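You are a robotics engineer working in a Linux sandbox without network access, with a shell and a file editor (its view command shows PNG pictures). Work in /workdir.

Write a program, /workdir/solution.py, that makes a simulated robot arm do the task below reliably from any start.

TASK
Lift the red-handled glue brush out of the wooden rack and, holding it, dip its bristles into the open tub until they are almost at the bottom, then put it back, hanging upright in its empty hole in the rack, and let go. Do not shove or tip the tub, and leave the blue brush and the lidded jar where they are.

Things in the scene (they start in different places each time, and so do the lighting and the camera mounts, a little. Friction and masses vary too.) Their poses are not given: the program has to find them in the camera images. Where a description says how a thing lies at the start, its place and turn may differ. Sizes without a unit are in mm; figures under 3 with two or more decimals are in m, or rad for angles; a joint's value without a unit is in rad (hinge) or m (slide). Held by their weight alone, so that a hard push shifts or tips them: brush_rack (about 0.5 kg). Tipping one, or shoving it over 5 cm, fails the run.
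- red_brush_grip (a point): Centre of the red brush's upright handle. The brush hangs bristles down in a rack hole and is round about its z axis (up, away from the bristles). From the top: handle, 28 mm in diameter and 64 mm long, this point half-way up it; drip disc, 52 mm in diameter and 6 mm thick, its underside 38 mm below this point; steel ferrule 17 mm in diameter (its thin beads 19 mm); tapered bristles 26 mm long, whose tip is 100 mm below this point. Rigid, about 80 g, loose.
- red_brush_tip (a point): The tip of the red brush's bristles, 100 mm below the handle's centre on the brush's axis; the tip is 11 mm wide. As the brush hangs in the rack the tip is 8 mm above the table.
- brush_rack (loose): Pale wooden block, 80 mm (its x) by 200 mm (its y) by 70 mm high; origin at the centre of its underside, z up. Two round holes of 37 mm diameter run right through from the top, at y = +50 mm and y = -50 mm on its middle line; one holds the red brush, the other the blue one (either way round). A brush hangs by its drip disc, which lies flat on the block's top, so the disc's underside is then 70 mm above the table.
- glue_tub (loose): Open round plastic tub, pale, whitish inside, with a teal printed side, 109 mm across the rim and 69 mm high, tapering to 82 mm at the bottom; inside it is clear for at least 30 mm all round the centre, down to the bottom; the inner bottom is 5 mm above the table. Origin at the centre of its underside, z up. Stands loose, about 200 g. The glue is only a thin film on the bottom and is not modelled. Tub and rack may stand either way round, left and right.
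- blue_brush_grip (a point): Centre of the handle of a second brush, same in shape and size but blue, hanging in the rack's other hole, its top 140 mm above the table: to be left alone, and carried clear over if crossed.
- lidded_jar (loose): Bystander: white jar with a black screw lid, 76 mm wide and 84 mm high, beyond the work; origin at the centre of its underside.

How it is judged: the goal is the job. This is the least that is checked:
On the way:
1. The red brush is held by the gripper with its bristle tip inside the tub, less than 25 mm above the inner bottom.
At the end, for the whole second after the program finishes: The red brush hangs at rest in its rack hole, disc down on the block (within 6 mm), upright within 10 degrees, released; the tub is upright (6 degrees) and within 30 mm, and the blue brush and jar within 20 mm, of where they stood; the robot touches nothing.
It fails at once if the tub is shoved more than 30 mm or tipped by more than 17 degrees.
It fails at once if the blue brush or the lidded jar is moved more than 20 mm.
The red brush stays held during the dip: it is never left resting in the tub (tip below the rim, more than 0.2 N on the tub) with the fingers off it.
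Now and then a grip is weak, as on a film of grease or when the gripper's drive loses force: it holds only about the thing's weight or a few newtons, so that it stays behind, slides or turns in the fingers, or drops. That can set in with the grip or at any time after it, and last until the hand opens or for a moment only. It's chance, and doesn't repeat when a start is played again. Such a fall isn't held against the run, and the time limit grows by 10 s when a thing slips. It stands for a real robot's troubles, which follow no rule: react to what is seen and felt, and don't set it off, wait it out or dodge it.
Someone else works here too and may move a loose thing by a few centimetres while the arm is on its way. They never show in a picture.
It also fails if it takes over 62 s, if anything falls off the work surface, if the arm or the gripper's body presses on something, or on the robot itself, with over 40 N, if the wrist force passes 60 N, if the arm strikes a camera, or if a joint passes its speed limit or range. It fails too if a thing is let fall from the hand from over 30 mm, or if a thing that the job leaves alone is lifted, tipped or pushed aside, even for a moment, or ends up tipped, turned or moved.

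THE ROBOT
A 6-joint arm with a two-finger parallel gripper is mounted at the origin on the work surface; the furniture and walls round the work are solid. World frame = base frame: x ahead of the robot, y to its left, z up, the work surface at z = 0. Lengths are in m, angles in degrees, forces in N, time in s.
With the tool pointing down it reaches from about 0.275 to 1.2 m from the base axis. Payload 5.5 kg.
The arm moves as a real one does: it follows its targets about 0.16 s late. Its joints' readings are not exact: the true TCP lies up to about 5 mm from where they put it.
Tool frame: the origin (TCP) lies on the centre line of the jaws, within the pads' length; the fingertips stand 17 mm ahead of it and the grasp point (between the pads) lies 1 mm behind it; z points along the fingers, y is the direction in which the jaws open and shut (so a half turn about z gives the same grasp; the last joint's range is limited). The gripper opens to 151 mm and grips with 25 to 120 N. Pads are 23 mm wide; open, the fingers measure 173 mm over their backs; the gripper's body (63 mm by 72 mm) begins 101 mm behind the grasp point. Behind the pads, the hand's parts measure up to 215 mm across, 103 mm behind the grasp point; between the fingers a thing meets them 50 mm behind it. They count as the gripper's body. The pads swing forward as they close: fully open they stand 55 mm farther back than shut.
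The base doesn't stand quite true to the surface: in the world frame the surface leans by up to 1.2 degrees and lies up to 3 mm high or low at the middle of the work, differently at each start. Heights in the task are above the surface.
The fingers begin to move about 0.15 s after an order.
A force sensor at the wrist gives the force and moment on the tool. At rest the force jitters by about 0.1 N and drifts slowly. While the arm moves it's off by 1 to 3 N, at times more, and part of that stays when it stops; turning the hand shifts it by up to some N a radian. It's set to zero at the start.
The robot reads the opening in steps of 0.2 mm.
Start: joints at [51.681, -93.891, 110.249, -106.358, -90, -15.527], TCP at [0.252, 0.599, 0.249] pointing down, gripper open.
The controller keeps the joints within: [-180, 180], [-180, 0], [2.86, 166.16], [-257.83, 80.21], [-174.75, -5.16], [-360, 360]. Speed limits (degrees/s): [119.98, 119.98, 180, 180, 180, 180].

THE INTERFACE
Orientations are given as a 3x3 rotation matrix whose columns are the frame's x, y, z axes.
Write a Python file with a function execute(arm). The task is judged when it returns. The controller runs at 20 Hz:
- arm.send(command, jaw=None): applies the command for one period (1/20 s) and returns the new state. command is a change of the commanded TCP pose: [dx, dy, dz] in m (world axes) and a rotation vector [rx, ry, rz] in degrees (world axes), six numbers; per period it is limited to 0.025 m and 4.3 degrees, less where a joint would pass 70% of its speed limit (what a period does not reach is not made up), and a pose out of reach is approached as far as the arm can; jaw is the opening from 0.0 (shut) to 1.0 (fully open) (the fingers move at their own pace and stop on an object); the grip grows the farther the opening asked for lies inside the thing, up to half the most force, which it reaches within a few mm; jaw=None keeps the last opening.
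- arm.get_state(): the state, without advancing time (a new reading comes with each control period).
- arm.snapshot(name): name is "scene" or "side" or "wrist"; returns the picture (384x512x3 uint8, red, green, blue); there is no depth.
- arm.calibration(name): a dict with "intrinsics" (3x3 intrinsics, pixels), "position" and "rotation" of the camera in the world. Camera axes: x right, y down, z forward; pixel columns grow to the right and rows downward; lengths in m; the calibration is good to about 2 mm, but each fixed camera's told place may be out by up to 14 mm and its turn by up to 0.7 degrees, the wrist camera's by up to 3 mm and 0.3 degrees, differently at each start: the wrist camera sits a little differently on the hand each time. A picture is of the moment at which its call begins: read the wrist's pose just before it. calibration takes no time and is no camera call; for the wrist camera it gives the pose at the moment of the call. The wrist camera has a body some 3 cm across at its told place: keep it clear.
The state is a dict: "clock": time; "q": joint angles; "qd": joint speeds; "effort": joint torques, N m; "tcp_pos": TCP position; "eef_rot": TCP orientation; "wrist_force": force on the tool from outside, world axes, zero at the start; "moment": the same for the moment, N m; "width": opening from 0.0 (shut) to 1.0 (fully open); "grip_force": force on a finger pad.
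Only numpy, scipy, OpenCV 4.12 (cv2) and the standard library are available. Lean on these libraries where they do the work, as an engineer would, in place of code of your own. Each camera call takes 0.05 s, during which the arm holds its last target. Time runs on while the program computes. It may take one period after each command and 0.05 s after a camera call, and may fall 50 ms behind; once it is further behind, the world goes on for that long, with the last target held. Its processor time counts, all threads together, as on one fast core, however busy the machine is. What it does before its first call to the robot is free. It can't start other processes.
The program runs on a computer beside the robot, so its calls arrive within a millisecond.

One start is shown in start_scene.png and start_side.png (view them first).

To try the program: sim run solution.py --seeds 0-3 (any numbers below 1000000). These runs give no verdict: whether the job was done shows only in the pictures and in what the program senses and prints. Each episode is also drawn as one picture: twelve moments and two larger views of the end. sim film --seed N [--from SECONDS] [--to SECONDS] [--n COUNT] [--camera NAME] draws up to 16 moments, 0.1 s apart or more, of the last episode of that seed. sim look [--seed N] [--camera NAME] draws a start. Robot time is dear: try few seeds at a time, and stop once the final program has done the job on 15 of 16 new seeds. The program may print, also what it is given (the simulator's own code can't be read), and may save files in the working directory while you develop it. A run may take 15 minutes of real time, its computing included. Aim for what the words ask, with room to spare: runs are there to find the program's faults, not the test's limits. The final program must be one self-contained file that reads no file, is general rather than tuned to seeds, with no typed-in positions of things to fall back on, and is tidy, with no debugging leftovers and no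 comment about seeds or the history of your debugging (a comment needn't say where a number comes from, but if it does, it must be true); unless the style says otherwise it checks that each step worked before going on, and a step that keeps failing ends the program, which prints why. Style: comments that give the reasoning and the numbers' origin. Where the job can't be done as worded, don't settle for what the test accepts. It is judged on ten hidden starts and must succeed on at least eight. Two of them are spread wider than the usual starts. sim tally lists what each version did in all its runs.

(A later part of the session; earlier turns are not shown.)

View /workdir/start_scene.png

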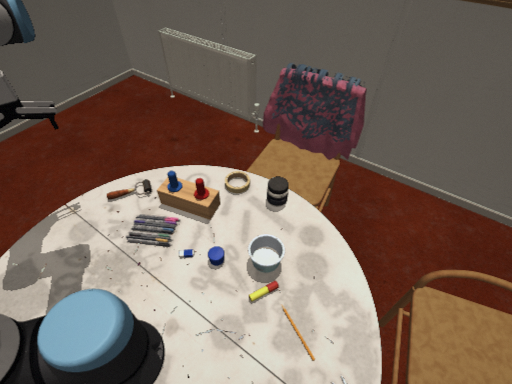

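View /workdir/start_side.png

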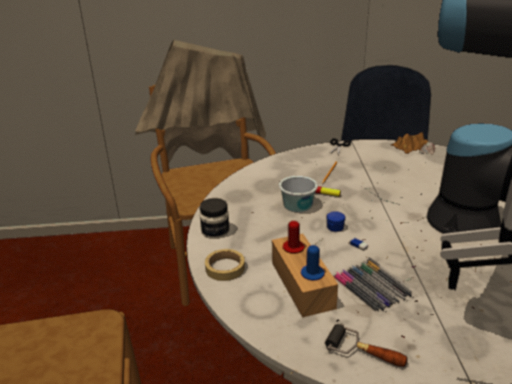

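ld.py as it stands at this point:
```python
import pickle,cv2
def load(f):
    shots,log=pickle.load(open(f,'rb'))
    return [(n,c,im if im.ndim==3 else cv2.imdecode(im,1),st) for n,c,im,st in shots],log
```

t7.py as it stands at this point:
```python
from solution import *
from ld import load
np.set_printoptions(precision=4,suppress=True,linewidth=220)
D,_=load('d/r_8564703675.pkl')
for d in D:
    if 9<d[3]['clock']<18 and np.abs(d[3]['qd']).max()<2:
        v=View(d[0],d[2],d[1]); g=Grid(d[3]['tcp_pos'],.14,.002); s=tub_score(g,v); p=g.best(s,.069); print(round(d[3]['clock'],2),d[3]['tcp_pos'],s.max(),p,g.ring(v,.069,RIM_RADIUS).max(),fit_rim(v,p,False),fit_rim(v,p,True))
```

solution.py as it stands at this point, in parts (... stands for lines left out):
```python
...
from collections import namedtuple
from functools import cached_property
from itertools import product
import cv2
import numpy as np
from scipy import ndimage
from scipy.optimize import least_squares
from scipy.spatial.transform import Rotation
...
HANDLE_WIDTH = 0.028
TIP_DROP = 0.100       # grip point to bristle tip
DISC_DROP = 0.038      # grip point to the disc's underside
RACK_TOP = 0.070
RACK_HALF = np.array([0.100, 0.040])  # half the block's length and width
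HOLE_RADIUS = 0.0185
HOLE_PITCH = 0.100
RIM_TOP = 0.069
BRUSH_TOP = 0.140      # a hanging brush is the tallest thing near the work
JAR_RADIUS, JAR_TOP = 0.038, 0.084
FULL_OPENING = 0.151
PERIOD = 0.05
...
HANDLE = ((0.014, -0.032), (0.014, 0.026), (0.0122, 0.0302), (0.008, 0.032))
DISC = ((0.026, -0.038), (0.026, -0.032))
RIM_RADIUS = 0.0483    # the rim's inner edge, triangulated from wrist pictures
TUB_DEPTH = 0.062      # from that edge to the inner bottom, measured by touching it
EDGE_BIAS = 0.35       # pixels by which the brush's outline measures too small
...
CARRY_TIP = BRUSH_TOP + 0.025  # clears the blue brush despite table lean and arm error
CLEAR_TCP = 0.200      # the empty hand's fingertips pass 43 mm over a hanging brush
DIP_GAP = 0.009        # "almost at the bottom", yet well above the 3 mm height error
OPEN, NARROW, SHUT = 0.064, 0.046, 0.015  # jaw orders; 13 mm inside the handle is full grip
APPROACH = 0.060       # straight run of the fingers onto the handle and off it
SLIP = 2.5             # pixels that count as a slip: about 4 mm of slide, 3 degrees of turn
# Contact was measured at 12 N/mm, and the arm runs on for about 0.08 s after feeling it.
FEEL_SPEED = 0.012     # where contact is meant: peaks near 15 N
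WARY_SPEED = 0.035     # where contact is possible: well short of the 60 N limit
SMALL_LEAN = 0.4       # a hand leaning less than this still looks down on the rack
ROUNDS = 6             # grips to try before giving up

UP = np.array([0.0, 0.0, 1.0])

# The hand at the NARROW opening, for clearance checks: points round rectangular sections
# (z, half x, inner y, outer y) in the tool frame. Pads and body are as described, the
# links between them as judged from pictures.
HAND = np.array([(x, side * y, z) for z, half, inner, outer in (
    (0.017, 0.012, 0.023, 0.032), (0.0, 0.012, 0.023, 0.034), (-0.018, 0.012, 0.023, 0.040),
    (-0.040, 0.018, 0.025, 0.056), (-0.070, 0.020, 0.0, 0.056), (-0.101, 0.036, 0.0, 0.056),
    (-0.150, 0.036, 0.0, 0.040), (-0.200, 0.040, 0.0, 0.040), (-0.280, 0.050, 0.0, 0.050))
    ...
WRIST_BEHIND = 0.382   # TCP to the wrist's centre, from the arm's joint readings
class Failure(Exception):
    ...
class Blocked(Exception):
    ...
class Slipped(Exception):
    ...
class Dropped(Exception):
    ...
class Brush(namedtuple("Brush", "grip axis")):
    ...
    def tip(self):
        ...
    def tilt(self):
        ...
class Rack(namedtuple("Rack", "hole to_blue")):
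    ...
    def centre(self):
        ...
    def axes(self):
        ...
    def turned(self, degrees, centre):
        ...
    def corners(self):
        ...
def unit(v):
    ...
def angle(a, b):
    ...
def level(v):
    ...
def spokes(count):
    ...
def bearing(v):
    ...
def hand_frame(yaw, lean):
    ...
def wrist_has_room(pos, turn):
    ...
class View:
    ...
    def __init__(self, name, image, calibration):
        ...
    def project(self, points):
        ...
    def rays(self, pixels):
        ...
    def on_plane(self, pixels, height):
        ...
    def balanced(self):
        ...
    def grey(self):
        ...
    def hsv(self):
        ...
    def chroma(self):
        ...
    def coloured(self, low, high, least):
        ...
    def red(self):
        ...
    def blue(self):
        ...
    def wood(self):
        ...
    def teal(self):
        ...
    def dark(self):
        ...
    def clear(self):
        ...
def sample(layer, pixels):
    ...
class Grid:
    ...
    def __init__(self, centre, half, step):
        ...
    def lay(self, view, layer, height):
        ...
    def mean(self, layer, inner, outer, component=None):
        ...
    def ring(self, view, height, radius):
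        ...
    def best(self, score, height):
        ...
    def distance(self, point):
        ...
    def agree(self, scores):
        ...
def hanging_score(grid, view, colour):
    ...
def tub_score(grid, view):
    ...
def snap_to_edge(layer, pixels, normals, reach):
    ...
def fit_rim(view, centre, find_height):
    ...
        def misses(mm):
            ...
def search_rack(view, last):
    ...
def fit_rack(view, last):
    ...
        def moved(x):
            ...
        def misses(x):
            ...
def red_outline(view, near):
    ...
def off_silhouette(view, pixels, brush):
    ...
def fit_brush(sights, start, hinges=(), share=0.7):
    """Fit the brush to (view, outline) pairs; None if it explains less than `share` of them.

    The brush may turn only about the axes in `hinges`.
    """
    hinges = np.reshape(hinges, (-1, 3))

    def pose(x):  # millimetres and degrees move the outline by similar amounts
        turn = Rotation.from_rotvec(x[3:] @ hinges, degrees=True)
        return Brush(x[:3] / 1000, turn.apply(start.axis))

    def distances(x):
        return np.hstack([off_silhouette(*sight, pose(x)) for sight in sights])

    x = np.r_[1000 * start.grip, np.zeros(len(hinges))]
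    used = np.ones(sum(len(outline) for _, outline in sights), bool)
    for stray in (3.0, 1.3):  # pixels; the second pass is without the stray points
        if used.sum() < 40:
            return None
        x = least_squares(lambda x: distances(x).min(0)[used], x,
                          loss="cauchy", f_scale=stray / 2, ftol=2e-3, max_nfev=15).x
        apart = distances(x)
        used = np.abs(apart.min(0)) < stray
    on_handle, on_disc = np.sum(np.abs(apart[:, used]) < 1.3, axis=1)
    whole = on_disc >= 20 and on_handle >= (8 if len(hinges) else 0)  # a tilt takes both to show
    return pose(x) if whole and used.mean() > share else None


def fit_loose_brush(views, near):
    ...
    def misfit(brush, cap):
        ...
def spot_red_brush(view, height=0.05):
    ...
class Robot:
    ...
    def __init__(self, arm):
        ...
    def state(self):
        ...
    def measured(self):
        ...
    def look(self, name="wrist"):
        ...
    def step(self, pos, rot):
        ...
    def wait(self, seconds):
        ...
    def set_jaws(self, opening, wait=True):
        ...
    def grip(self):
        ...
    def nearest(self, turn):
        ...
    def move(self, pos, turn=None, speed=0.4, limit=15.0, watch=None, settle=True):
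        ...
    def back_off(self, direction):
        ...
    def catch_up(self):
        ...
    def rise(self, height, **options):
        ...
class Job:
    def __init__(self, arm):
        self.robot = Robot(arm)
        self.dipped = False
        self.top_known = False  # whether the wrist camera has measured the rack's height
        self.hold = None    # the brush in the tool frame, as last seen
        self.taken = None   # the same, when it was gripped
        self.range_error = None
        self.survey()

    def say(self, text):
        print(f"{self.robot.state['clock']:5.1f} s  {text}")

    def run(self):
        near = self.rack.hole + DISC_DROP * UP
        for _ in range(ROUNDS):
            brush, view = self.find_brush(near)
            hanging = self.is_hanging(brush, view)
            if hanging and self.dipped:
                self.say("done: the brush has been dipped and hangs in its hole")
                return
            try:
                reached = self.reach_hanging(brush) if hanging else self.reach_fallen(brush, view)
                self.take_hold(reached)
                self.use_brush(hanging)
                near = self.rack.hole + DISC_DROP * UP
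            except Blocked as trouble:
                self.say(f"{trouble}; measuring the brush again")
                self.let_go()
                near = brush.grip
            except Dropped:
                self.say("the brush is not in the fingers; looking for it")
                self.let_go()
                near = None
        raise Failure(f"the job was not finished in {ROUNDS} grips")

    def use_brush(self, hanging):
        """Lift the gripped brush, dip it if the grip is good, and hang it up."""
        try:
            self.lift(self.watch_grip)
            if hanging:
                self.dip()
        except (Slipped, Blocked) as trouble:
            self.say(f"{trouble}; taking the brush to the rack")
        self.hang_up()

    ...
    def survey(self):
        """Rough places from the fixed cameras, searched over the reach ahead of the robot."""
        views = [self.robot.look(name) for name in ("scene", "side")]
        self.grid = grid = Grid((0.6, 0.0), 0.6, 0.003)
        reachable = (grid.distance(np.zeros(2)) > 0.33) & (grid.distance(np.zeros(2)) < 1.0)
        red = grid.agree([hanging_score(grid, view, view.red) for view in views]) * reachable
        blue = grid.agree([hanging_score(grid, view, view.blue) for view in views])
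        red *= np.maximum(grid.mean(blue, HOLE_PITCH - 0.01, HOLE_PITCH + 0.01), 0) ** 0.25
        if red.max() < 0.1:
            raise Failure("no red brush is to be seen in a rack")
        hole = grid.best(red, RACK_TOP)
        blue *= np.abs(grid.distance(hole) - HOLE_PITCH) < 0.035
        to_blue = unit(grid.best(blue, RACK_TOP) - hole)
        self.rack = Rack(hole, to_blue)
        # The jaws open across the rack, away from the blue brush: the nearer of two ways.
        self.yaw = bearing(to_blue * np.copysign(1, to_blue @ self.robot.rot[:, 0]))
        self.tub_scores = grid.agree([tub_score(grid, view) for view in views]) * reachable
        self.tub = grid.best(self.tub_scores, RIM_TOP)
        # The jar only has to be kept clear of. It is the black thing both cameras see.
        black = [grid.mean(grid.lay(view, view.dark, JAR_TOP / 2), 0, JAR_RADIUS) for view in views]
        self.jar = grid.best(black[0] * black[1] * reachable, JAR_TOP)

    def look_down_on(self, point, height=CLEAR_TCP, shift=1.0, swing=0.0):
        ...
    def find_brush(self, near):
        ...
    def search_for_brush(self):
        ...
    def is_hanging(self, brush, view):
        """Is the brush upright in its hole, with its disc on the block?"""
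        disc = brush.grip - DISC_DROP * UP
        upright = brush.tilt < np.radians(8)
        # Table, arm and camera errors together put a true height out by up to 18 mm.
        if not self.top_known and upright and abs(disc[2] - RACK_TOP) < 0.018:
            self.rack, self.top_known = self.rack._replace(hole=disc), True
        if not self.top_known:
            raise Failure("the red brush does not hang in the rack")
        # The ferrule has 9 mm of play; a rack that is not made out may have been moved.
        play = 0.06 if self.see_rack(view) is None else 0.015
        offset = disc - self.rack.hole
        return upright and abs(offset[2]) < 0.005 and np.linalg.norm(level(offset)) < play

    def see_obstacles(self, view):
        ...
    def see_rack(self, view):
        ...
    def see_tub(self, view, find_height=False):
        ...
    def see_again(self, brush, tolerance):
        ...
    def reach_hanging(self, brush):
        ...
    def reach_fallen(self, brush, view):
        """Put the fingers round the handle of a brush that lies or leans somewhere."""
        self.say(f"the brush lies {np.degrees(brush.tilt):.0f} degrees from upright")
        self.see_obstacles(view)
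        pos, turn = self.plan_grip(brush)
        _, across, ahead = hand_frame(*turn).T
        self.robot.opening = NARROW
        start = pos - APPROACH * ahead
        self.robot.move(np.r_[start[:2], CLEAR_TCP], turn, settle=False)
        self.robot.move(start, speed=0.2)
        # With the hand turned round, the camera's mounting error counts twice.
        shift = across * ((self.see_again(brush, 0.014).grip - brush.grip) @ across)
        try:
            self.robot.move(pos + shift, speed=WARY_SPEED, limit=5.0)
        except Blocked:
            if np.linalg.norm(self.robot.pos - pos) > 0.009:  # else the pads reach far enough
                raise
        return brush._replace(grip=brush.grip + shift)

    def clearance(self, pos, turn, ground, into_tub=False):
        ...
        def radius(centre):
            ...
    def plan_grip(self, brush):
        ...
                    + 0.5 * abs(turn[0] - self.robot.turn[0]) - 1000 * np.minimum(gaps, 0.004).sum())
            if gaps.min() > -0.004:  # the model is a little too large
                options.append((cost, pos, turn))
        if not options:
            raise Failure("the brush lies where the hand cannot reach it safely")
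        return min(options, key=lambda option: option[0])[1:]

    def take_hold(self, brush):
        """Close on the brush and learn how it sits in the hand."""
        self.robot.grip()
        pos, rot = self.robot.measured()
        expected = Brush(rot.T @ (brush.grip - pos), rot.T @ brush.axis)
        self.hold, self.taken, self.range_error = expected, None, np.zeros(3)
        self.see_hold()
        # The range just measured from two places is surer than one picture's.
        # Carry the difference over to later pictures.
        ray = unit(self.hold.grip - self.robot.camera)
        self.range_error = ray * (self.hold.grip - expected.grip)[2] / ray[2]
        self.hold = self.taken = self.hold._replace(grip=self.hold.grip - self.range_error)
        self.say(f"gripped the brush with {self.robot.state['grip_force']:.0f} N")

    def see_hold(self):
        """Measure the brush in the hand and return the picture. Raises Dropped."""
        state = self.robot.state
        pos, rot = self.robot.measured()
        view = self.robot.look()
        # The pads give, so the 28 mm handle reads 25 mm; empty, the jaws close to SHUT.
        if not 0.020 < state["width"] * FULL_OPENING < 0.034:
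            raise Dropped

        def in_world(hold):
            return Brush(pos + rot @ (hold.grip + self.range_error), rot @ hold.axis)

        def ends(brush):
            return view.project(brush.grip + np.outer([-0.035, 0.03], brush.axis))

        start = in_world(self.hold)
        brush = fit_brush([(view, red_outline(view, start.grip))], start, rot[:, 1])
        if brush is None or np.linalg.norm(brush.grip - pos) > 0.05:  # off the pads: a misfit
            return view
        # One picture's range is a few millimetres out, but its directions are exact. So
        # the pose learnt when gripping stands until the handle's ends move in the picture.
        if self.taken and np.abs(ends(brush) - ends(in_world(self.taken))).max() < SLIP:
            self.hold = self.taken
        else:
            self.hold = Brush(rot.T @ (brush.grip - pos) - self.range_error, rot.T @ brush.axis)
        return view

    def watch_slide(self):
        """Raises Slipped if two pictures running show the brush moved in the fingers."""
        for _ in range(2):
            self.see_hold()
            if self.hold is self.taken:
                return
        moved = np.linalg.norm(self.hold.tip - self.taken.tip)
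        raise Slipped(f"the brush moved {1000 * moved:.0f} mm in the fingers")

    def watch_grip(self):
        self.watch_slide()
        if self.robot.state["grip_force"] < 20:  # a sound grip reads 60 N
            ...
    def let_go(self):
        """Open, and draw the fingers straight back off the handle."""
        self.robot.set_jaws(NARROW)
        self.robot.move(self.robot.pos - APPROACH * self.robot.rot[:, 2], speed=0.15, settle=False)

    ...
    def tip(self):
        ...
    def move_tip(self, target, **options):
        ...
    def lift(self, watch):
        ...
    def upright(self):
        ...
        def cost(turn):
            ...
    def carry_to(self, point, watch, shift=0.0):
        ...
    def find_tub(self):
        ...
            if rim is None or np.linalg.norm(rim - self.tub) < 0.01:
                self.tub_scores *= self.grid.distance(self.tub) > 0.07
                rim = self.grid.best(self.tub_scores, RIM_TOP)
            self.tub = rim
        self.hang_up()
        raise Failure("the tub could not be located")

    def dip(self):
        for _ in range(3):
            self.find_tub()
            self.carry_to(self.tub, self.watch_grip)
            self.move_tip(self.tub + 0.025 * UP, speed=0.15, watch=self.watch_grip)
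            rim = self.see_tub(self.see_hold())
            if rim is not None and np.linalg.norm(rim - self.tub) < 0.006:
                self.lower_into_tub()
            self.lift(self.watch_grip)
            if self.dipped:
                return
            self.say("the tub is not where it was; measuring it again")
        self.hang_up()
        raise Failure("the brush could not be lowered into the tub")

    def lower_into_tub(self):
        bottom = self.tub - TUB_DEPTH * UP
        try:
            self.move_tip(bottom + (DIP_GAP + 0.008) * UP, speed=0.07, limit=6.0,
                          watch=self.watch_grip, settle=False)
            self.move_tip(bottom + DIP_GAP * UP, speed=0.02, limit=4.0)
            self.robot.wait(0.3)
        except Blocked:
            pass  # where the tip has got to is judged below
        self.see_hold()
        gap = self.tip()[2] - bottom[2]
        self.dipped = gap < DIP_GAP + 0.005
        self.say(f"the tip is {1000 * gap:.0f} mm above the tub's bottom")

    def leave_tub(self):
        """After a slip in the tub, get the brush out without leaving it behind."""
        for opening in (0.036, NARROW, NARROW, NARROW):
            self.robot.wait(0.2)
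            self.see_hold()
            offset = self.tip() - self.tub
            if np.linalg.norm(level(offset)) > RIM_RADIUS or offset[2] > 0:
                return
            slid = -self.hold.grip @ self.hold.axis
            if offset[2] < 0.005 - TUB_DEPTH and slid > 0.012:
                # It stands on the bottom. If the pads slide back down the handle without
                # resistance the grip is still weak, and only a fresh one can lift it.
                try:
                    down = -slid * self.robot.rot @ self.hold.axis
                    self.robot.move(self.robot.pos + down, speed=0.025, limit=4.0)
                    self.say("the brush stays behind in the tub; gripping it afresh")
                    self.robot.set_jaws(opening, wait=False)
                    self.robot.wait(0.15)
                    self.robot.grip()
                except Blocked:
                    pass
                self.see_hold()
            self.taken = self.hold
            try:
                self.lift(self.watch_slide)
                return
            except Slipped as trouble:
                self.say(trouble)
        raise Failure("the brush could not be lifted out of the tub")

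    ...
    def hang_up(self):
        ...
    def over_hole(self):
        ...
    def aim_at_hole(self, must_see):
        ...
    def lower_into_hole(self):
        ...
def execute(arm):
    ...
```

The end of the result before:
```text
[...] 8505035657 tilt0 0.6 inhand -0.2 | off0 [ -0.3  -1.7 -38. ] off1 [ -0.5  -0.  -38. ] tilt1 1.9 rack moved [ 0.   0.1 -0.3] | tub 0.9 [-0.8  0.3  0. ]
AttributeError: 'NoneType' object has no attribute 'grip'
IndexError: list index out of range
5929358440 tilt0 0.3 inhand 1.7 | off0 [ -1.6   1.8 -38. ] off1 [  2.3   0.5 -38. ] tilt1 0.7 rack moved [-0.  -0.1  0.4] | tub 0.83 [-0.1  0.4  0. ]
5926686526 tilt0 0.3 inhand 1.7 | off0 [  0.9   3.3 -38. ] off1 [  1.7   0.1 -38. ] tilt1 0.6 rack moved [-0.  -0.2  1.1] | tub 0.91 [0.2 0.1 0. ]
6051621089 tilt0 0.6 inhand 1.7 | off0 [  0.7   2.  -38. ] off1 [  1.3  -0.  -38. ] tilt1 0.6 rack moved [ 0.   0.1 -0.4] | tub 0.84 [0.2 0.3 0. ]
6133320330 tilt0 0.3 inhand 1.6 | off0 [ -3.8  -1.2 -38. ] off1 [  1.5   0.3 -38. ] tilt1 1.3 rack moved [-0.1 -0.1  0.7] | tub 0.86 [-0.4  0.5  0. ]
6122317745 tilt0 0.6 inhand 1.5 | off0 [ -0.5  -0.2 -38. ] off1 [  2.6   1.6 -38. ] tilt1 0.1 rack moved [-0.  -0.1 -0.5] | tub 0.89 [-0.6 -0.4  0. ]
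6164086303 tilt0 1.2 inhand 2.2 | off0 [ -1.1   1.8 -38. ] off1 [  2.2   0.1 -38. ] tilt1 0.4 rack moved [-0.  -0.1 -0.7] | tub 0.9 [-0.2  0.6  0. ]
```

```bash
cd /workdir; python3 - <<'E'
exec(open('ed.py').read())
cut("    def take_hold","    def watch_slide",'''    def take_hold(self, brush):
        """Close on the brush and learn how it sits in the hand."""
        self.robot.grip()
        pos, rot = self.robot.measured()
        known = Brush(rot.T @ (brush.grip - pos), rot.T @ brush.axis)
        self.hold = self.sighted = known
        self.reference, self.range_error = None, np.zeros(3)
        self.see_hold()
        # Closing shifts the brush a little, and the picture shows best where its disc
        # went. Range and tilt were measured better just before, from two places.
        disc, known_disc = (b.grip - DISC_DROP * b.axis for b in (self.sighted, known))
        ray = unit(disc - self.robot.camera)
        self.range_error = ray * (disc - known_disc)[2] / ray[2]
        axis = known.axis if angle(known.axis, self.sighted.axis) < 0.08 else self.sighted.axis
        self.hold = Brush(disc - self.range_error + DISC_DROP * axis, axis)
        self.accept_hold()
        self.say(f"gripped the brush with {self.robot.state['grip_force']:.0f} N")

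    def accept_hold(self):
        """Count slips from here on."""
        self.taken, self.reference = self.hold, self.sighted

    def see_hold(self):
        """Measure the brush in the hand and return the picture. Raises Dropped."""
        state = self.robot.state
        pos, rot = self.robot.measured()
        view = self.robot.look()
        # The pads give, so the 28 mm handle reads 25 mm; empty, the jaws close to SHUT.
        if not 0.020 < state["width"] * FULL_OPENING < 0.034:
            raise Dropped

        def ends(hold):
            return view.project(pos + (hold.grip + np.outer([-0.035, 0.03], hold.axis)) @ rot.T)

        start = Brush(pos + rot @ self.sighted.grip, rot @ self.sighted.axis)
        brush = fit_brush([(view, red_outline(view, start.grip))], start, rot[:, 1])
        if brush is None or np.linalg.norm(brush.grip - pos) > 0.05:  # off the pads: a misfit
            return view
        self.sighted = Brush(rot.T @ (brush.grip - pos), rot.T @ brush.axis)
        # One picture's range is a few millimetres out, but its directions are exact. So
        # the pose learnt when gripping stands until the handle's ends move in the picture.
        if self.reference and np.abs(ends(self.sighted) - ends(self.reference)).max() < SLIP:
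            self.hold = self.taken
        else:
            self.hold = self.sighted._replace(grip=self.sighted.grip - self.range_error)
        return view

''')
rep("            self.taken = self.hold\n","            self.accept_hold()\n")
rep('''        self.hold = None    # the brush in the tool frame, as last seen
        self.taken = None   # the same, when it was gripped
        self.range_error = None
''','''        # The held brush in the tool frame: now, and when it was gripped.
        self.hold = self.taken = None         # best estimates
        self.sighted = self.reference = None  # as single pictures show it
        self.range_error = None               # such a picture's error along the line of sight
''')
cut("    def dip(self):","    def lower_into_tub",'''    def dip(self):
        """Dip the bristles, making sure just above the rim that the tub has not been moved."""
        last = None
        for _ in range(4):
            self.find_tub()
            steady = last is not None and np.linalg.norm(self.tub - last) < 0.004
            last = self.tub
            self.carry_to(self.tub, self.watch_grip)
            self.move_tip(self.tub + 0.025 * UP, speed=0.15, watch=self.watch_grip)
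            rim = fit_rim(self.see_hold(), self.tub, find_height=False)
            # Half the rim is hidden from here. If too little of it shows, two full
            # measurements that agree will do: the tub has 30 mm of room all round.
            if steady or (rim is not None and np.linalg.norm(rim - self.tub) < 0.004):
                self.lower_into_tub()
            self.lift(self.watch_grip)
            if self.dipped:
                return
            self.say("not dipped yet; measuring the tub again")
        self.hang_up()
        raise Failure("the brush could not be lowered into the tub")

''')
save()
E
cat > t9.py <<'E'
from solution import *
from ld import load
import glob,sys
np.set_printoptions(precision=0,suppress=True,linewidth=220)
class Fake:
    def __init__(s,D): s.D={}; [s.D.setdefault(d[0],d) for d in D]; s.st=s.D['scene'][3]
    def get_state(s): return s.st
    def calibration(s,n): return s.D[n][1]
    def snapshot(s,n): return s.D[n][2]
for f in sorted(glob.glob('d/r_8[2-5]*')+glob.glob('d/r_59*')+glob.glob('d/r_6*')):
    D,log=load(f); j=Job(Fake(D)); H=[l[0] for l in log if l[0]['grip_force']>40]; g=H[0]['tcp_pos']
    far=[s['tcp_pos'] for s in H if np.linalg.norm((s['tcp_pos']-g)[:2])>.07]
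    if not far: continue
    t=min(far,key=lambda p:p[2]); s=j.tub_scores
    print(f[4:14],'brush',(g-j.rack.hole)[:2]*1000,'tub',(t-j.tub)[:2]*1000,'tub score',s.max().round(2),(s*(j.grid.distance(j.tub)>.07)).max().round(2), 'at',g[:2]*1000,t[:2]*1000,round(np.degrees(j.yaw)))
D,_=load('d/r_8564703675.pkl')
for d in D:
    if 12.5<d[3]['clock']<12.9: print(fit_rim(View(d[0],d[2],d[1]),np.array([.6281,-.1725,.0642]),False)*1000)
E
python3 t9.py
```

```text
5926686526 brush [ -1. -11.] tub [ 2. -9.] tub score 0.69 0.31 at [518. -20.] [ 446. -147.] 90
5929358440 brush [ 2. -8.] tub [5. 3.] tub score 0.78 0.3 at [ 566. -191.] [536. 276.] 111
5939562912 brush [ 5. -0.] tub [ 3. -6.] tub score 0.93 0.3 at [494.  33.] [516. 168.] 78
6051621089 brush [ -1. -18.] tub [ -5. -22.] tub score 0.54 0.17 at [476.  12.] [ 466. -130.] 75
6092125739 brush [ -2. -20.] tub [ 26. -80.] tub score 0.78 0.23 at [ 583. -212.] [476.  73.] 102
6122317745 brush [ 6. 13.] tub [10. 36.] tub score 0.8 0.35 at [516. 211.] [ 460. -240.] 103
6133320330 brush [4. 2.] tub [16. -3.] tub score 0.59 0.5 at [457. 131.] [ 439. -156.] 70
6164086303 brush [1. 4.] tub [-0.  4.] tub score 1.09 0.21 at [544. -29.] [450.  97.] 76
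8238982408 brush [-9.  9.] tub [-7.  6.] tub score 1.1 0.57 at [ 525. -135.] [464.  81.] 92
8251798725 brush [ 4. -3.] tub [ 4. -7.] tub score 0.85 0.35 at [535. 186.] [ 571. -127.] 75
8252398482 brush [ 10. -10.] tub [ 4. -7.] tub score 1.03 0.35 at [532. 257.] [ 499. -175.] 71
8272425033 brush [14. -7.] tub [16.  2.] tub score 0.67 0.24 at [488. -73.] [580. 224.] 95
8355585677 brush [ 1. -0.] tub [4. 4.] tub score 0.97 0.19 at [559. -30.] [487. 124.] 87
8376869928 brush [ 20. -11.] tub [ 8. -9.] tub score 0.98 0.22 at [ 563. -167.] [629.   6.] 85
8380966036 brush [10.  6.] tub [12. -1.] tub score 0.92 0.55 at [520. 174.] [ 534. -124.] 87
8392795868 brush [  6. -21.] tub [  2. -26.] tub score 0.94 0.32 at [540.   3.] [ 497. -245.] 99
8479782722 brush [ 8. -9.] tub [  7. -12.] tub score 0.81 0.25 at [548. 324.] [ 496. -228.] 68
8505035657 brush [ 0. -2.] tub [8. 4.] tub score 1.1 0.46 at [ 531. -317.] [485.  -8.] 94
8515522178 brush [-3. -5.] tub [  2. -34.] tub score 0.69 0.27 at [492. 145.] [500. -67.] 83
8564703675 brush [-4.  3.] tub [-8.  7.] tub score 1.01 0.47 at [530. 132.] [ 628. -167.] 95
[ 628. -173.   64.]
[ 628. -173.   64.]
[ 628. -173.   64.]
[ 628. -173.   64.]
```

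```bash
cd /workdir; python3 - <<'E'
exec(open('ed.py').read())
cut("    def run(self):","    def use_brush",'''    def run(self):
        near = self.rack.hole + DISC_DROP * UP
        for _ in range(ROUNDS):
            brush, view = self.find_brush(near)
            hanging = self.is_hanging(brush, view)
            if hanging and self.dipped:
                self.say("done: the brush has been dipped and hangs in its hole")
                return
            try:
                reached = self.reach_hanging(brush) if hanging else self.reach_fallen(brush, view)
            except Blocked as trouble:
                self.say(f"{trouble}; measuring the brush again")
                self.let_go()
                near = brush.grip
                continue
            try:
                self.take_hold(reached)
                self.use_brush(hanging)
                near = self.rack.hole + DISC_DROP * UP
            except Dropped:
                self.say("the brush is not in the fingers; looking for it")
                self.let_go()
                near = None
        raise Failure(f"the job was not finished in {ROUNDS} tries")

''')
rep('''        if not self.top_known:
            raise Failure("the red brush does not hang in the rack")
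''','''        if not self.top_known:
            return False
''')
rep('''        self.say(f"the brush lies {np.degrees''','''        if not self.top_known:  # it cannot have fallen yet
            raise Blocked("the brush does not seem to hang in the rack")
        self.say(f"the brush lies {np.degrees''')
rep("        self.robot.set_jaws(NARROW)\n        self.robot.move(self.robot.pos - APPROACH","        self.robot.set_jaws(max(NARROW, self.robot.opening))\n        self.robot.move(self.robot.pos - APPROACH")
rep("    used = np.ones(sum(len(outline) for _, outline in sights), bool)","    ends = np.cumsum([len(outline) for _, outline in sights])\n    used = np.ones(ends[-1], bool)")
rep("    return pose(x) if whole and used.mean() > share else None","    explained = all(part.mean() > share for part in np.split(used, ends[:-1]))\n    return pose(x) if whole and explained else None")
rep("less than `share` of them","less than `share` of any")
rep("reachable = (grid.distance(np.zeros(2)) > 0.33) & (grid.distance(np.zeros(2)) < 1.0)","radius = grid.distance(np.zeros(2))\n        reachable = (radius > 0.33) & (radius < 1.0) & (grid.xy[..., 0] > radius / 2)")
rep("# grips to try before giving up","# tries at gripping before giving up")
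save()
E
cat > t10.py <<'E'
from solution import *
from ld import load
import glob,sys,pickle
np.set_printoptions(precision=3,suppress=True,linewidth=220)
for f in sorted(glob.glob('d/r_8[2-5]*')+glob.glob('d/r_59*')+glob.glob('d/r_6*')+glob.glob('d/p1*')):
    D,log=load(f); W=[d for d in D if d[0]=='wrist' and d[3]['tcp_pos'][2]>.19]; W=W[::6] if len(W)>10 else W
    far=[l[0]['tcp_pos'] for l in log if l[0]['grip_force']>40]; out=[]
    for d in W:
        v=View(d[0],d[2],d[1]); g=Grid(v.pos,.2,.002); s=tub_score(g,v)
        for k in range(3):
            p=g.best(s,.069); r=fit_rim(v,p,True)
            if r is not None and s.max()>.25 and abs(r[2]-.069)<.018: out.append((r,s.max()))
            s=s*(g.distance(p)>.06)
    if not out: continue
    best=max(out,key=lambda o:o[1]); print(f[4:14],best,[(o[0],round(float(o[1]),2)) for o in out if np.linalg.norm(o[0]-best[0])>.01][:3])
E
python3 t10.py; cat solution.py
```

```text
"""Take the red glue brush from its rack, dip it in the tub and hang it back.

The fixed cameras say roughly where things are (they may be 30 mm out). Every
position the hand acts on is then measured with the wrist camera, by fitting the
known shapes to edges in the picture. The held brush is measured with that same
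camera, so the camera's mounting error largely cancels between brush and target,
and a brush that slides or turns in the fingers is noticed within 0.1 s.

The cure for any slip is the same: get the brush back into its hole, picking it
up first if it fell, open the hand, and take a fresh grip.

Lengths are in metres, angles in radians and forces in newtons unless stated.
"""
from collections import namedtuple
from functools import cached_property
from itertools import product

import cv2
import numpy as np
from scipy import ndimage
from scipy.optimize import least_squares
from scipy.spatial.transform import Rotation

cv2.setNumThreads(1)  # the time of all threads is charged, so more only add overhead

# ---- Sizes from the task description ----
HANDLE_WIDTH = 0.028
TIP_DROP = 0.100       # grip point to bristle tip
DISC_DROP = 0.038      # grip point to the disc's underside
RACK_TOP = 0.070
RACK_HALF = np.array([0.100, 0.040])  # half the block's length and width
HOLE_RADIUS = 0.0185
HOLE_PITCH = 0.100
RIM_TOP = 0.069
BRUSH_TOP = 0.140      # a hanging brush is the tallest thing near the work
JAR_RADIUS, JAR_TOP = 0.038, 0.084
FULL_OPENING = 0.151
PERIOD = 0.05

# The red parts as (radius, height above the grip point). The rounding of the
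# handle's end is judged from wrist pictures.
HANDLE = ((0.014, -0.032), (0.014, 0.026), (0.0122, 0.0302), (0.008, 0.032))
DISC = ((0.026, -0.038), (0.026, -0.032))
RIM_RADIUS = 0.0483    # the rim's inner edge, triangulated from wrist pictures
TUB_DEPTH = 0.062      # from that edge to the inner bottom, measured by touching it
EDGE_BIAS = 0.35       # pixels by which the brush's outline measures too small

# ---- Choices ----
CARRY_TIP = BRUSH_TOP + 0.025  # clears the blue brush despite table lean and arm error
CLEAR_TCP = 0.200      # the empty hand's fingertips pass 43 mm over a hanging brush
DIP_GAP = 0.009        # "almost at the bottom", yet well above the 3 mm height error
OPEN, NARROW, SHUT = 0.064, 0.046, 0.015  # jaw orders; 13 mm inside the handle is full grip
APPROACH = 0.060       # straight run of the fingers onto the handle and off it
SLIP = 2.5             # pixels that count as a slip: about 4 mm of slide, 3 degrees of turn
# Contact was measured at 12 N/mm, and the arm runs on for about 0.08 s after feeling it.
FEEL_SPEED = 0.012     # where contact is meant: peaks near 15 N
WARY_SPEED = 0.035     # where contact is possible: well short of the 60 N limit
SMALL_LEAN = 0.4       # a hand leaning less than this still looks down on the rack
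ROUNDS = 6             # tries at gripping before giving up

UP = np.array([0.0, 0.0, 1.0])

# The hand at the NARROW opening, for clearance checks: points round rectangular sections
# (z, half x, inner y, outer y) in the tool frame. Pads and body are as described, the
# links between them as judged from pictures.
HAND = np.array([(x, side * y, z) for z, half, inner, outer in (
    (0.017, 0.012, 0.023, 0.032), (0.0, 0.012, 0.023, 0.034), (-0.018, 0.012, 0.023, 0.040),
    (-0.040, 0.018, 0.025, 0.056), (-0.070, 0.020, 0.0, 0.056), (-0.101, 0.036, 0.0, 0.056),
    (-0.150, 0.036, 0.0, 0.040), (-0.200, 0.040, 0.0, 0.040), (-0.280, 0.050, 0.0, 0.050))
    for x in (-half, 0, half) for y in (inner, (inner + outer) / 2, outer) for side in (-1, 1)])
WRIST_BEHIND = 0.382   # TCP to the wrist's centre, from the arm's joint readings


class Failure(Exception):
    """A step keeps failing, so the program ends."""


class Blocked(Exception):
    """The hand met a force and has stopped."""


class Slipped(Exception):
    """The brush is still in the hand, but the grip cannot be trusted."""


class Dropped(Exception):
    """The brush is not in the hand."""


class Brush(namedtuple("Brush", "grip axis")):
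    """A brush's pose: its grip point, and its axis pointing away from the bristles."""

    @property
    def tip(self):
        return self.grip - TIP_DROP * self.axis

    @property
    def tilt(self):
        return angle(self.axis, UP)


class Rack(namedtuple("Rack", "hole to_blue")):
    """The rack's pose: the mouth of the red brush's hole, and the way to the other hole."""

    @property
    def centre(self):
        return self.hole + HOLE_PITCH / 2 * self.to_blue

    @property
    def axes(self):
        return np.array([self.to_blue, np.cross(UP, self.to_blue)])

    def turned(self, degrees, centre):
        to_blue = Rotation.from_euler("z", degrees, degrees=True).apply(self.to_blue)
        return Rack(centre - HOLE_PITCH / 2 * to_blue, to_blue)

    def corners(self):
        top = self.centre + ([[1, 1], [-1, 1], [-1, -1], [1, -1]] * RACK_HALF) @ self.axes
        return np.vstack([top, top - RACK_TOP * UP])


def unit(v):
    return v / (np.linalg.norm(v, axis=-1, keepdims=True) + 1e-12)


def angle(a, b):
    return np.arccos(np.clip(a @ b, -1, 1))


def level(v):
    """The horizontal part of a vector."""
    return np.array([v[0], v[1], 0.0])


def spokes(count):
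    """Horizontal unit vectors, evenly spread."""
    turn = np.arange(count) * 2 * np.pi / count
    return np.c_[np.cos(turn), np.sin(turn), np.zeros(count)]


def bearing(v):
    return np.arctan2(v[1], v[0])


def hand_frame(yaw, lean):
    """The hand pointing down with its camera toward `yaw`, then leant away from there."""
    heading = np.array([np.cos(yaw), np.sin(yaw), 0.0])
    x = np.cos(lean) * heading + np.sin(lean) * UP
    z = np.sin(lean) * heading - np.cos(lean) * UP
    return np.c_[x, np.cross(z, x), z]


def wrist_has_room(pos, turn):
    """Can the arm take this pose with ease?

    It is fully folded with its wrist 0.275 m from the base axis. And a hand near level
    must point back at the base: sideways the fifth joint nears its limit, and outward
    the forearm would come down to the table.
    """
    ahead = hand_frame(*turn)[:, 2]
    wrist = level(pos - WRIST_BEHIND * ahead)
    steep = abs(turn[1]) < np.radians(60)
    return np.linalg.norm(wrist) > 0.35 and (steep or ahead @ unit(wrist) < -0.6)


# ---------------------------------------------------------------- pictures

class View:
    """A picture with the pose of the camera that took it."""

    def __init__(self, name, image, calibration):
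        self.name, self.image = name, image
        self.lens = np.array(calibration["intrinsics"])
        self.rot = np.array(calibration["rotation"])
        self.pos = np.array(calibration["position"])

    def project(self, points):
        p = (points - self.pos) @ self.rot @ self.lens.T
        return p[..., :2] / p[..., 2:]

    def rays(self, pixels):
        return unit(np.insert(pixels, 2, 1.0, axis=-1) @ np.linalg.inv(self.lens).T @ self.rot.T)

    def on_plane(self, pixels, height):
        rays = self.rays(pixels)
        return self.pos + rays * (height - self.pos[2]) / rays[..., 2:]

    @cached_property
    def balanced(self):
        """The picture with the lamp's tint removed, judged on unclipped greys."""
        pixels = self.image[::6, ::6].reshape(-1, 3).astype(np.float32)
        high, low = pixels.max(1), pixels.min(1)
        grey = pixels[(low > 0.65 * high) & (high > 60) & (high < 215)]
        tint = np.median(grey / grey.mean(1, keepdims=True), 0) if len(grey) else 1
        return self.image / np.float32(tint)

    @cached_property
    def grey(self):
        return cv2.cvtColor(self.balanced, cv2.COLOR_RGB2GRAY)

    @cached_property
    def hsv(self):
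        """Colours, less a typical share of the haze that bright things spread on the lens."""
        haze = cv2.blur(self.balanced, (71, 71))
        picture = np.maximum(self.balanced - 0.1 * haze, 1) / 0.9
        hue, saturation, value = cv2.split(cv2.cvtColor(picture, cv2.COLOR_RGB2HSV))
        return np.where(hue > 300, hue - 360, hue), saturation, value

    @cached_property
    def chroma(self):
        return self.hsv[1] * self.hsv[2]

    def coloured(self, low, high, least):
        hue, saturation, value = self.hsv
        return ((hue > low) & (hue < high) & (saturation > least) & (value > 28)).astype(np.float32)

    # Hue limits are in degrees, read from pictures. The brush is near 0; the carpet
    # starts at 8 in the fixed cameras and at 13 in the wrist camera, where glare
    # from the wood can lift a shaded brush to 9.
    @cached_property
    def red(self):
        return self.coloured(-15, 12 if self.name == "wrist" else 6, 0.25)

    @cached_property
    def blue(self):
        return self.coloured(200, 228, 0.3)

    @cached_property
    def wood(self):
        return self.coloured(17, 65, 0.18)

    @cached_property
    def teal(self):
        """The tub's print is pale, but has clearly more green than red."""
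        r, g, b = cv2.split(np.log(cv2.GaussianBlur(self.balanced, (0, 0), 0.8) + 8))
        return ((g - r > 0.13) & (b - g < g - r)).astype(np.float32)

    @cached_property
    def dark(self):
        """Black things. The jar has a fifth of the table's brightness, shadows a third or more."""
        value = self.hsv[2]
        table = np.percentile(value[::4, ::4], 92)
        return np.clip((0.35 - value / table) / 0.15, 0, 1) * (self.chroma < 20)

    @cached_property
    def clear(self):
        """Wrist pixels not hidden by the fingers (rows 192 on) or by the red brush."""
        clear = 1 - cv2.dilate(self.red, np.ones((7, 7)))
        clear[192:] = 0
        return clear


def sample(layer, pixels):
    """Interpolate a picture at a 2-D array of pixel positions."""
    return cv2.remap(layer, pixels.astype(np.float32), None, cv2.INTER_LINEAR)


class Grid:
    """A square of candidate places, onto which pictures are laid as seen from above."""

    def __init__(self, centre, half, step):
        ticks = np.arange(-half, half + step / 2, step)
        self.step = step
        self.xy = np.stack(np.meshgrid(centre[0] + ticks, centre[1] + ticks), -1)

    def lay(self, view, layer, height):
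        corner = np.r_[self.xy[0, 0], height]
        to_pixels = view.lens @ view.rot.T @ np.c_[self.step * np.eye(3)[:, :2], corner - view.pos]
        return cv2.warpPerspective(layer, to_pixels, self.xy.shape[:2],
                                   flags=cv2.INTER_LINEAR | cv2.WARP_INVERSE_MAP)

    def mean(self, layer, inner, outer, component=None):
        """Mean over an annulus round each place; optionally times the outward x or y."""
        reach = int(outer / self.step) + 1
        offset = np.meshgrid(*[np.arange(-reach, reach + 1) * self.step] * 2)
        radius = np.hypot(*offset)
        kernel = ((radius >= inner) & (radius <= outer)).astype(float)
        kernel /= kernel.sum()
        if component is not None:
            kernel *= offset[component] / (radius + 1e-9)
        return cv2.filter2D(layer, -1, kernel, borderType=cv2.BORDER_CONSTANT)

    def ring(self, view, height, radius):
        """Share of a circle along which the picture brightens outward.

        The tub's inner wall is darker than the level rim round it. Log
        brightness and a capped gradient make sunlit and shaded parts count alike.
        """
        flat = cv2.GaussianBlur(self.lay(view, np.log(view.grey + 10), height), (0, 0), 0.8)
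        slope = cv2.Sobel(flat, -1, 1, 0), cv2.Sobel(flat, -1, 0, 1)
        weight = 1 / (np.hypot(*slope) + 0.15)
        if view.name == "wrist":
            weight *= self.lay(view, view.clear, height)
        band = radius - 0.7 * self.step, radius + 0.7 * self.step
        return np.maximum(sum(self.mean(slope[i] * weight, *band, i) for i in (0, 1)), 0)

    def best(self, score, height):
        return np.r_[self.xy[np.unravel_index(np.argmax(score), score.shape)], height]

    def distance(self, point):
        return np.linalg.norm(self.xy - point[:2], axis=-1)

    def agree(self, scores):
        """Add up the fixed cameras' scores, allowing each to be about 15 mm out."""
        size = 2 * round(0.012 / self.step) + 1
        return sum(ndimage.gaussian_filter(ndimage.maximum_filter(s, size), size / 3)
                   for s in scores)


def hanging_score(grid, view, colour):
    """High where a column of the colour stands on wood: a brush in the rack."""
    column = np.mean([grid.lay(view, colour, z) for z in np.linspace(0.075, 0.130, 5)], 0)
    return column ** 2 * grid.mean(grid.lay(view, view.wood, RACK_TOP), 0.028, 0.040)


def tub_score(grid, view):
    """High for a ring of the rim's size that is neither tan (tape) nor black inside (jar)."""
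    wood = grid.mean(grid.lay(view, view.wood, RIM_TOP), 0.035, 0.055)
    dark = grid.mean(grid.lay(view, view.dark, RIM_TOP), 0, 0.04)
    score = grid.ring(view, RIM_TOP, RIM_RADIUS) * (1 - wood) * (1 - dark) ** 2
    if view.name != "wrist":  # a slanting view shows teal just outside the rim, none within
        teal = grid.lay(view, view.teal, RIM_TOP)
        score *= np.minimum(grid.mean(teal, 0.055, 0.09) / 0.06, 1) * (1 - grid.mean(teal, 0, 0.04))
    return score


# ---------------------------------------------------------------- shape fits

def snap_to_edge(layer, pixels, normals, reach):
    """Move pixels along their normals to the steepest change; also give its steepness.

    In a colour picture any change counts, in a single layer only a rise.
    """
    steps = np.arange(-reach, reach + 0.01, 0.25)
    lines = sample(layer, pixels[:, None] + steps[:, None] * normals[:, None])
    slope = ndimage.gaussian_filter1d(lines, 2, axis=1, order=1, mode="nearest")
    strength = np.linalg.norm(slope, axis=2) if layer.ndim == 3 else slope
    peak = strength.max(1, keepdims=True)
    near = np.abs(steps - steps[strength.argmax(1)][:, None]) <= 1
    weight = np.maximum(strength - 0.6 * peak, 0) * near + 1e-9
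    return pixels + normals * (weight @ steps / weight.sum(1))[:, None], peak[:, 0]


def fit_rim(view, centre, find_height):
    """Refine the centre of the tub's rim; None unless enough of it is in the picture."""
    outward = spokes(90)
    free = 3 if find_height else 2
    for reach in (3.0, 1.5):
        pixels = view.project(centre + RIM_RADIUS * outward)
        normals = unit(view.project(centre + 1.05 * RIM_RADIUS * outward) - pixels)
        edges, strength = snap_to_edge(view.grey, pixels, normals, reach)
        visible = sample(view.clear, pixels[None])[0] > 0.99
        edges = edges[visible & (strength > 0.3)]
        if len(edges) < 20:
            return None

        def misses(mm):
            trial = np.r_[mm / 1000, centre[free:]]
            radii = np.linalg.norm(view.on_plane(edges, trial[2]) - trial, axis=1)
            return 1000 * (radii - RIM_RADIUS)

        fit = least_squares(misses, 1000 * centre[:free], loss="cauchy", f_scale=0.5)
< truncated lines 363-855 >
...ground."""
        camera = self.robot.camera + 0.02 * np.r_[np.eye(3), -np.eye(3)]
        points = np.reshape(pos, (-1, 1, 3)) + np.r_[HAND, camera] @ hand_frame(*turn).T
        points = points.reshape(-1, 3)

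        def radius(centre):
            return np.linalg.norm(points[:, :2] - centre[:2], axis=1)

        rack = self.rack
        beside_rack = (np.abs((points - rack.centre) @ rack.axes.T) - RACK_HALF).max(1)
        beside_tub = radius(self.tub) - RIM_RADIUS
        things = (  # (distance to the side, top); the jar's place is known less well
            (beside_rack, rack.hole[2]),
            (radius(rack.hole + HOLE_PITCH * rack.to_blue) - 0.025, BRUSH_TOP + 0.005),
            ((np.abs(beside_tub) if into_tub else beside_tub) - 0.006, self.tub[2] + 0.002),
            (radius(self.jar) - JAR_RADIUS - 0.01, JAR_TOP + 0.005))
        gaps = [np.maximum(beside, points[:, 2] - top).min() for beside, top in things]
        return np.r_[gaps, points[:, 2].min() - ground]

    def plan_grip(self, brush):
        """The best grip on a fallen brush, as (TCP position, turn).

        The hand leans toward the handle's end. It then shares the brush's tilt with
        the lean it will need at the rack, and neither pose brings it near the table.
        """
        ground = min(brush.tip[2], *(brush.grip[2] + height * brush.axis[2]
                                     - radius * np.sin(brush.tilt)
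                                     for radius, height in HANDLE + DISC))
        yaw = bearing(-brush.axis) if brush.tilt > np.radians(5) else self.yaw
        in_tub = np.linalg.norm(level(brush.tip - self.tub)) < RIM_RADIUS
        options = []
        for lean, flip, along, back in product(np.radians([0, 10, 18, 26, 36, 46]), (0, 1),
                                               (-0.008, 0, 0.01, 0.02), (0, 0.004, 0.008)):
            left = abs(brush.tilt - lean)  # the lean that is left for the rack
            turn = self.robot.nearest((yaw + flip * np.pi, -lean if flip else lean))
            ahead = hand_frame(*turn)[:, 2]
            pos = brush.grip + along * brush.axis - back * ahead
            # Unflipped, the camera will hang below the hand, so less lean is possible.
            if left > np.radians(84 if flip else 66) or not wrist_has_room(pos, turn):
                continue
            path = pos - np.linspace(0, APPROACH, 7)[:, None] * ahead
            gaps = self.clearance(path, turn, ground, in_tub)
            # In millimetres of clearance: prefer little lean left, a central grip, the
            # camera on the side from which it sees the disc, and a short way to turn.
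            cost = (4 * left + 100 * abs(along) + 200 * back + 2 * flip
                    + 0.5 * abs(turn[0] - self.robot.turn[0]) - 1000 * np.minimum(gaps, 0.004).sum())
            if gaps.min() > -0.004:  # the model is a little too large
                options.append((cost, pos, turn))
        if not options:
            raise Failure("the brush lies where the hand cannot reach it safely")
        return min(options, key=lambda option: option[0])[1:]

    def take_hold(self, brush):
        """Close on the brush and learn how it sits in the hand."""
        self.robot.grip()
        pos, rot = self.robot.measured()
        known = Brush(rot.T @ (brush.grip - pos), rot.T @ brush.axis)
        self.hold = self.sighted = known
        self.reference, self.range_error = None, np.zeros(3)
        self.see_hold()
        # Closing shifts the brush a little, and the picture shows best where its disc
        # went. Range and tilt were measured better just before, from two places.
        disc, known_disc = (b.grip - DISC_DROP * b.axis for b in (self.sighted, known))
        ray = unit(disc - self.robot.camera)
        self.range_error = ray * (disc - known_disc)[2] / ray[2]
        axis = known.axis if angle(known.axis, self.sighted.axis) < 0.08 else self.sighted.axis
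        self.hold = Brush(disc - self.range_error + DISC_DROP * axis, axis)
        self.accept_hold()
        self.say(f"gripped the brush with {self.robot.state['grip_force']:.0f} N")

    def accept_hold(self):
        """Count slips from here on."""
        self.taken, self.reference = self.hold, self.sighted

    def see_hold(self):
        """Measure the brush in the hand and return the picture. Raises Dropped."""
        state = self.robot.state
        pos, rot = self.robot.measured()
        view = self.robot.look()
        # The pads give, so the 28 mm handle reads 25 mm; empty, the jaws close to SHUT.
        if not 0.020 < state["width"] * FULL_OPENING < 0.034:
            raise Dropped

        def ends(hold):
            return view.project(pos + (hold.grip + np.outer([-0.035, 0.03], hold.axis)) @ rot.T)

        start = Brush(pos + rot @ self.sighted.grip, rot @ self.sighted.axis)
        brush = fit_brush([(view, red_outline(view, start.grip))], start, rot[:, 1])
        if brush is None or np.linalg.norm(brush.grip - pos) > 0.05:  # off the pads: a misfit
            return view
        self.sighted = Brush(rot.T @ (brush.grip - pos), rot.T @ brush.axis)
        # One picture's range is a few millimetres out, but its directions are exact. So
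        # the pose learnt when gripping stands until the handle's ends move in the picture.
        if self.reference and np.abs(ends(self.sighted) - ends(self.reference)).max() < SLIP:
            self.hold = self.taken
        else:
            self.hold = self.sighted._replace(grip=self.sighted.grip - self.range_error)
        return view

    def watch_slide(self):
        """Raises Slipped if two pictures running show the brush moved in the fingers."""
        for _ in range(2):
            self.see_hold()
            if self.hold is self.taken:
                return
        moved = np.linalg.norm(self.hold.tip - self.taken.tip)
        raise Slipped(f"the brush moved {1000 * moved:.0f} mm in the fingers")

    def watch_grip(self):
        self.watch_slide()
        if self.robot.state["grip_force"] < 20:  # a sound grip reads 60 N
            raise Slipped("the grip has lost its force")

    def let_go(self):
        """Open, and draw the fingers straight back off the handle."""
        self.robot.set_jaws(max(NARROW, self.robot.opening))
        self.robot.move(self.robot.pos - APPROACH * self.robot.rot[:, 2], speed=0.15, settle=False)

    # ---- carrying

    def tip(self):
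        return self.robot.pos + self.robot.rot @ self.hold.tip

    def move_tip(self, target, **options):
        self.robot.move(target - self.robot.rot @ self.hold.tip, **options)

    def lift(self, watch):
        """Raise the brush straight up until it may swing upright above everything."""
        self.robot.rise(CARRY_TIP + np.linalg.norm(self.hold.tip), speed=0.12, watch=watch)

    def upright(self):
        """The hand's turn in which the brush, as now held, is upright."""
        x, _, z = self.hold.axis
        lean = np.arctan2(x, -z)
        if abs(lean) < np.radians(3):  # within the error of measuring it
            lean = 0.0
        if abs(lean) < SMALL_LEAN:
            return self.yaw, lean
        # A hand that leans far takes the nearest direction in which it has room at the rack.
        def cost(turn):
            seat = self.rack.hole + DISC_DROP * UP - hand_frame(*turn) @ self.hold.grip
            gap = self.clearance(seat, turn, 0.0).min() if wrist_has_room(seat, turn) else -1
            away = hand_frame(*turn)[:, 2] @ self.rack.to_blue > -0.2  # from the blue brush
            return abs(turn[0] - self.robot.turn[0]) - 1000 * min(gap, 0.01) - 5 * away

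        return min((self.robot.nearest((self.robot.turn[0] + change, lean))
                    for change in np.radians(np.arange(-180, 180, 15))), key=cost)

    def carry_to(self, point, watch, shift=0.0):
        """Carry the tip over a point, or short of it so that the disc does not hide it."""
        turn = self.upright()
        rot = hand_frame(*turn)
        tip = np.r_[point[:2], CARRY_TIP] - shift * level(rot @ self.robot.camera)
        self.robot.move(tip - rot @ self.hold.tip, turn, 0.23, watch=watch, settle=shift > 0)

    # ---- dipping

    def find_tub(self):
        """Measure the rim, with its height, from straight above."""
        for _ in range(4):
            self.carry_to(self.tub, self.watch_grip, shift=1.0)
            view = self.see_hold()
            rim = self.see_tub(view, find_height=True)
            if rim is not None:
                self.tub = rim
                return
            rim = self.see_tub(view)  # partly hidden, perhaps; else try the next best guess
            if rim is None or np.linalg.norm(rim - self.tub) < 0.01:
                self.tub_scores *= self.grid.distance(self.tub) > 0.07
                rim = self.grid.best(self.tub_scores, RIM_TOP)
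            self.tub = rim
        self.hang_up()
        raise Failure("the tub could not be located")

    def dip(self):
        """Dip the bristles, making sure just above the rim that the tub has not been moved."""
        last = None
        for _ in range(4):
            self.find_tub()
            steady = last is not None and np.linalg.norm(self.tub - last) < 0.004
            last = self.tub
            self.carry_to(self.tub, self.watch_grip)
            self.move_tip(self.tub + 0.025 * UP, speed=0.15, watch=self.watch_grip)
            rim = fit_rim(self.see_hold(), self.tub, find_height=False)
            # Half the rim is hidden from here. If too little of it shows, two full
            # measurements that agree will do: the tub has 30 mm of room all round.
            if steady or (rim is not None and np.linalg.norm(rim - self.tub) < 0.004):
                self.lower_into_tub()
            self.lift(self.watch_grip)
            if self.dipped:
                return
            self.say("not dipped yet; measuring the tub again")
        self.hang_up()
        raise Failure("the brush could not be lowered into the tub")

    def lower_into_tub(self):
        bottom = self.tub - TUB_DEPTH * UP
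        try:
            self.move_tip(bottom + (DIP_GAP + 0.008) * UP, speed=0.07, limit=6.0,
                          watch=self.watch_grip, settle=False)
            self.move_tip(bottom + DIP_GAP * UP, speed=0.02, limit=4.0)
            self.robot.wait(0.3)
        except Blocked:
            pass  # where the tip has got to is judged below
        self.see_hold()
        gap = self.tip()[2] - bottom[2]
        self.dipped = gap < DIP_GAP + 0.005
        self.say(f"the tip is {1000 * gap:.0f} mm above the tub's bottom")

    def leave_tub(self):
        """After a slip in the tub, get the brush out without leaving it behind."""
        for opening in (0.036, NARROW, NARROW, NARROW):
            self.robot.wait(0.2)
            self.see_hold()
            offset = self.tip() - self.tub
            if np.linalg.norm(level(offset)) > RIM_RADIUS or offset[2] > 0:
                return
            slid = -self.hold.grip @ self.hold.axis
            if offset[2] < 0.005 - TUB_DEPTH and slid > 0.012:
                # It stands on the bottom. If the pads slide back down the handle without
                # resistance the grip is still weak, and only a fresh one can lift it.
                try:
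                    down = -slid * self.robot.rot @ self.hold.axis
                    self.robot.move(self.robot.pos + down, speed=0.025, limit=4.0)
                    self.say("the brush stays behind in the tub; gripping it afresh")
                    self.robot.set_jaws(opening, wait=False)
                    self.robot.wait(0.15)
                    self.robot.grip()
                except Blocked:
                    pass
                self.see_hold()
            self.accept_hold()
            try:
                self.lift(self.watch_slide)
                return
            except Slipped as trouble:
                self.say(trouble)
        raise Failure("the brush could not be lifted out of the tub")

    # ---- hanging up

    def hang_up(self):
        """Put the held brush into its hole and let go."""
        self.leave_tub()
        for attempt in range(4):
            try:
                if self.over_hole() or self.aim_at_hole(must_see=attempt < 1):
                    self.lower_into_hole()
                    self.let_go()
                    self.say("hung the brush up")
                    return
            except Blocked as trouble:
                self.say(f"{trouble}; measuring the hole again")
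                self.lift(self.see_hold)
        raise Failure("the brush could not be put into its hole")

    def over_hole(self):
        """Is the tip still in the hole, after a slip while lifting?"""
        offset = self.tip() - self.rack.hole
        return np.linalg.norm(level(offset)) < HOLE_RADIUS and offset[2] < 0

    def aim_at_hole(self, must_see):
        """Bring the tip into the hole's mouth; False if the rack must be measured again.

        The rack is looked at twice, as it may be moved on the way. Without `must_see`,
        a look that shows nothing leaves the last pose standing, and touch has to decide.
        """
        self.lift(self.see_hold)
        if abs(self.upright()[1]) < SMALL_LEAN:
            self.carry_to(self.rack.hole, self.see_hold, shift=0.9)
            self.see_rack(self.see_hold())
        self.carry_to(self.rack.hole, self.see_hold)
        self.move_tip(self.rack.hole + 0.04 * UP, speed=0.15, watch=self.see_hold)
        moved = self.see_rack(self.see_hold())
        if must_see if moved is None else moved > 0.012:
            return False
        if angle(self.robot.rot @ self.hold.axis, UP) > np.radians(6):  # it turned on the way
            return False
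        self.move_tip(self.rack.hole + 0.010 * UP, speed=0.08, watch=self.see_hold, settle=False)
        self.move_tip(self.rack.hole - 0.006 * UP, speed=0.02, limit=4.0, settle=False)
        return True

    def lower_into_hole(self):
        """Lower until the disc is felt on the block."""
        seat = np.r_[self.tip()[:2], self.rack.hole[2] + DISC_DROP - TIP_DROP]
        try:
            if self.tip()[2] > seat[2] + 0.005:
                self.move_tip(seat + 0.005 * UP, speed=WARY_SPEED, limit=6.0, settle=False)
            self.move_tip(seat - 0.012 * UP, speed=FEEL_SPEED, limit=3.0)
        except Blocked:
            pass
        # A weak grip lets the handle slide instead of passing on the force, so the verdict
        # comes from where the disc stopped. After a slip that is known to about 8 mm.
        self.see_hold()
        if abs(self.tip()[2] - seat[2]) > 0.010:
            raise Blocked("the disc did not come to rest on the block")


def execute(arm):
    try:
        Job(arm).run()
    except (Failure, Blocked, Dropped) as why:
        print(f"stopping: {why}")
Traceback (most recent call last):
  File "/workdir/t10.py", line 7, in <module>
    far=[l[0]['tcp_pos'] for l in log if l[0]['grip_force']>40]; out=[]
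                                         ~^^^
KeyError: 0
```

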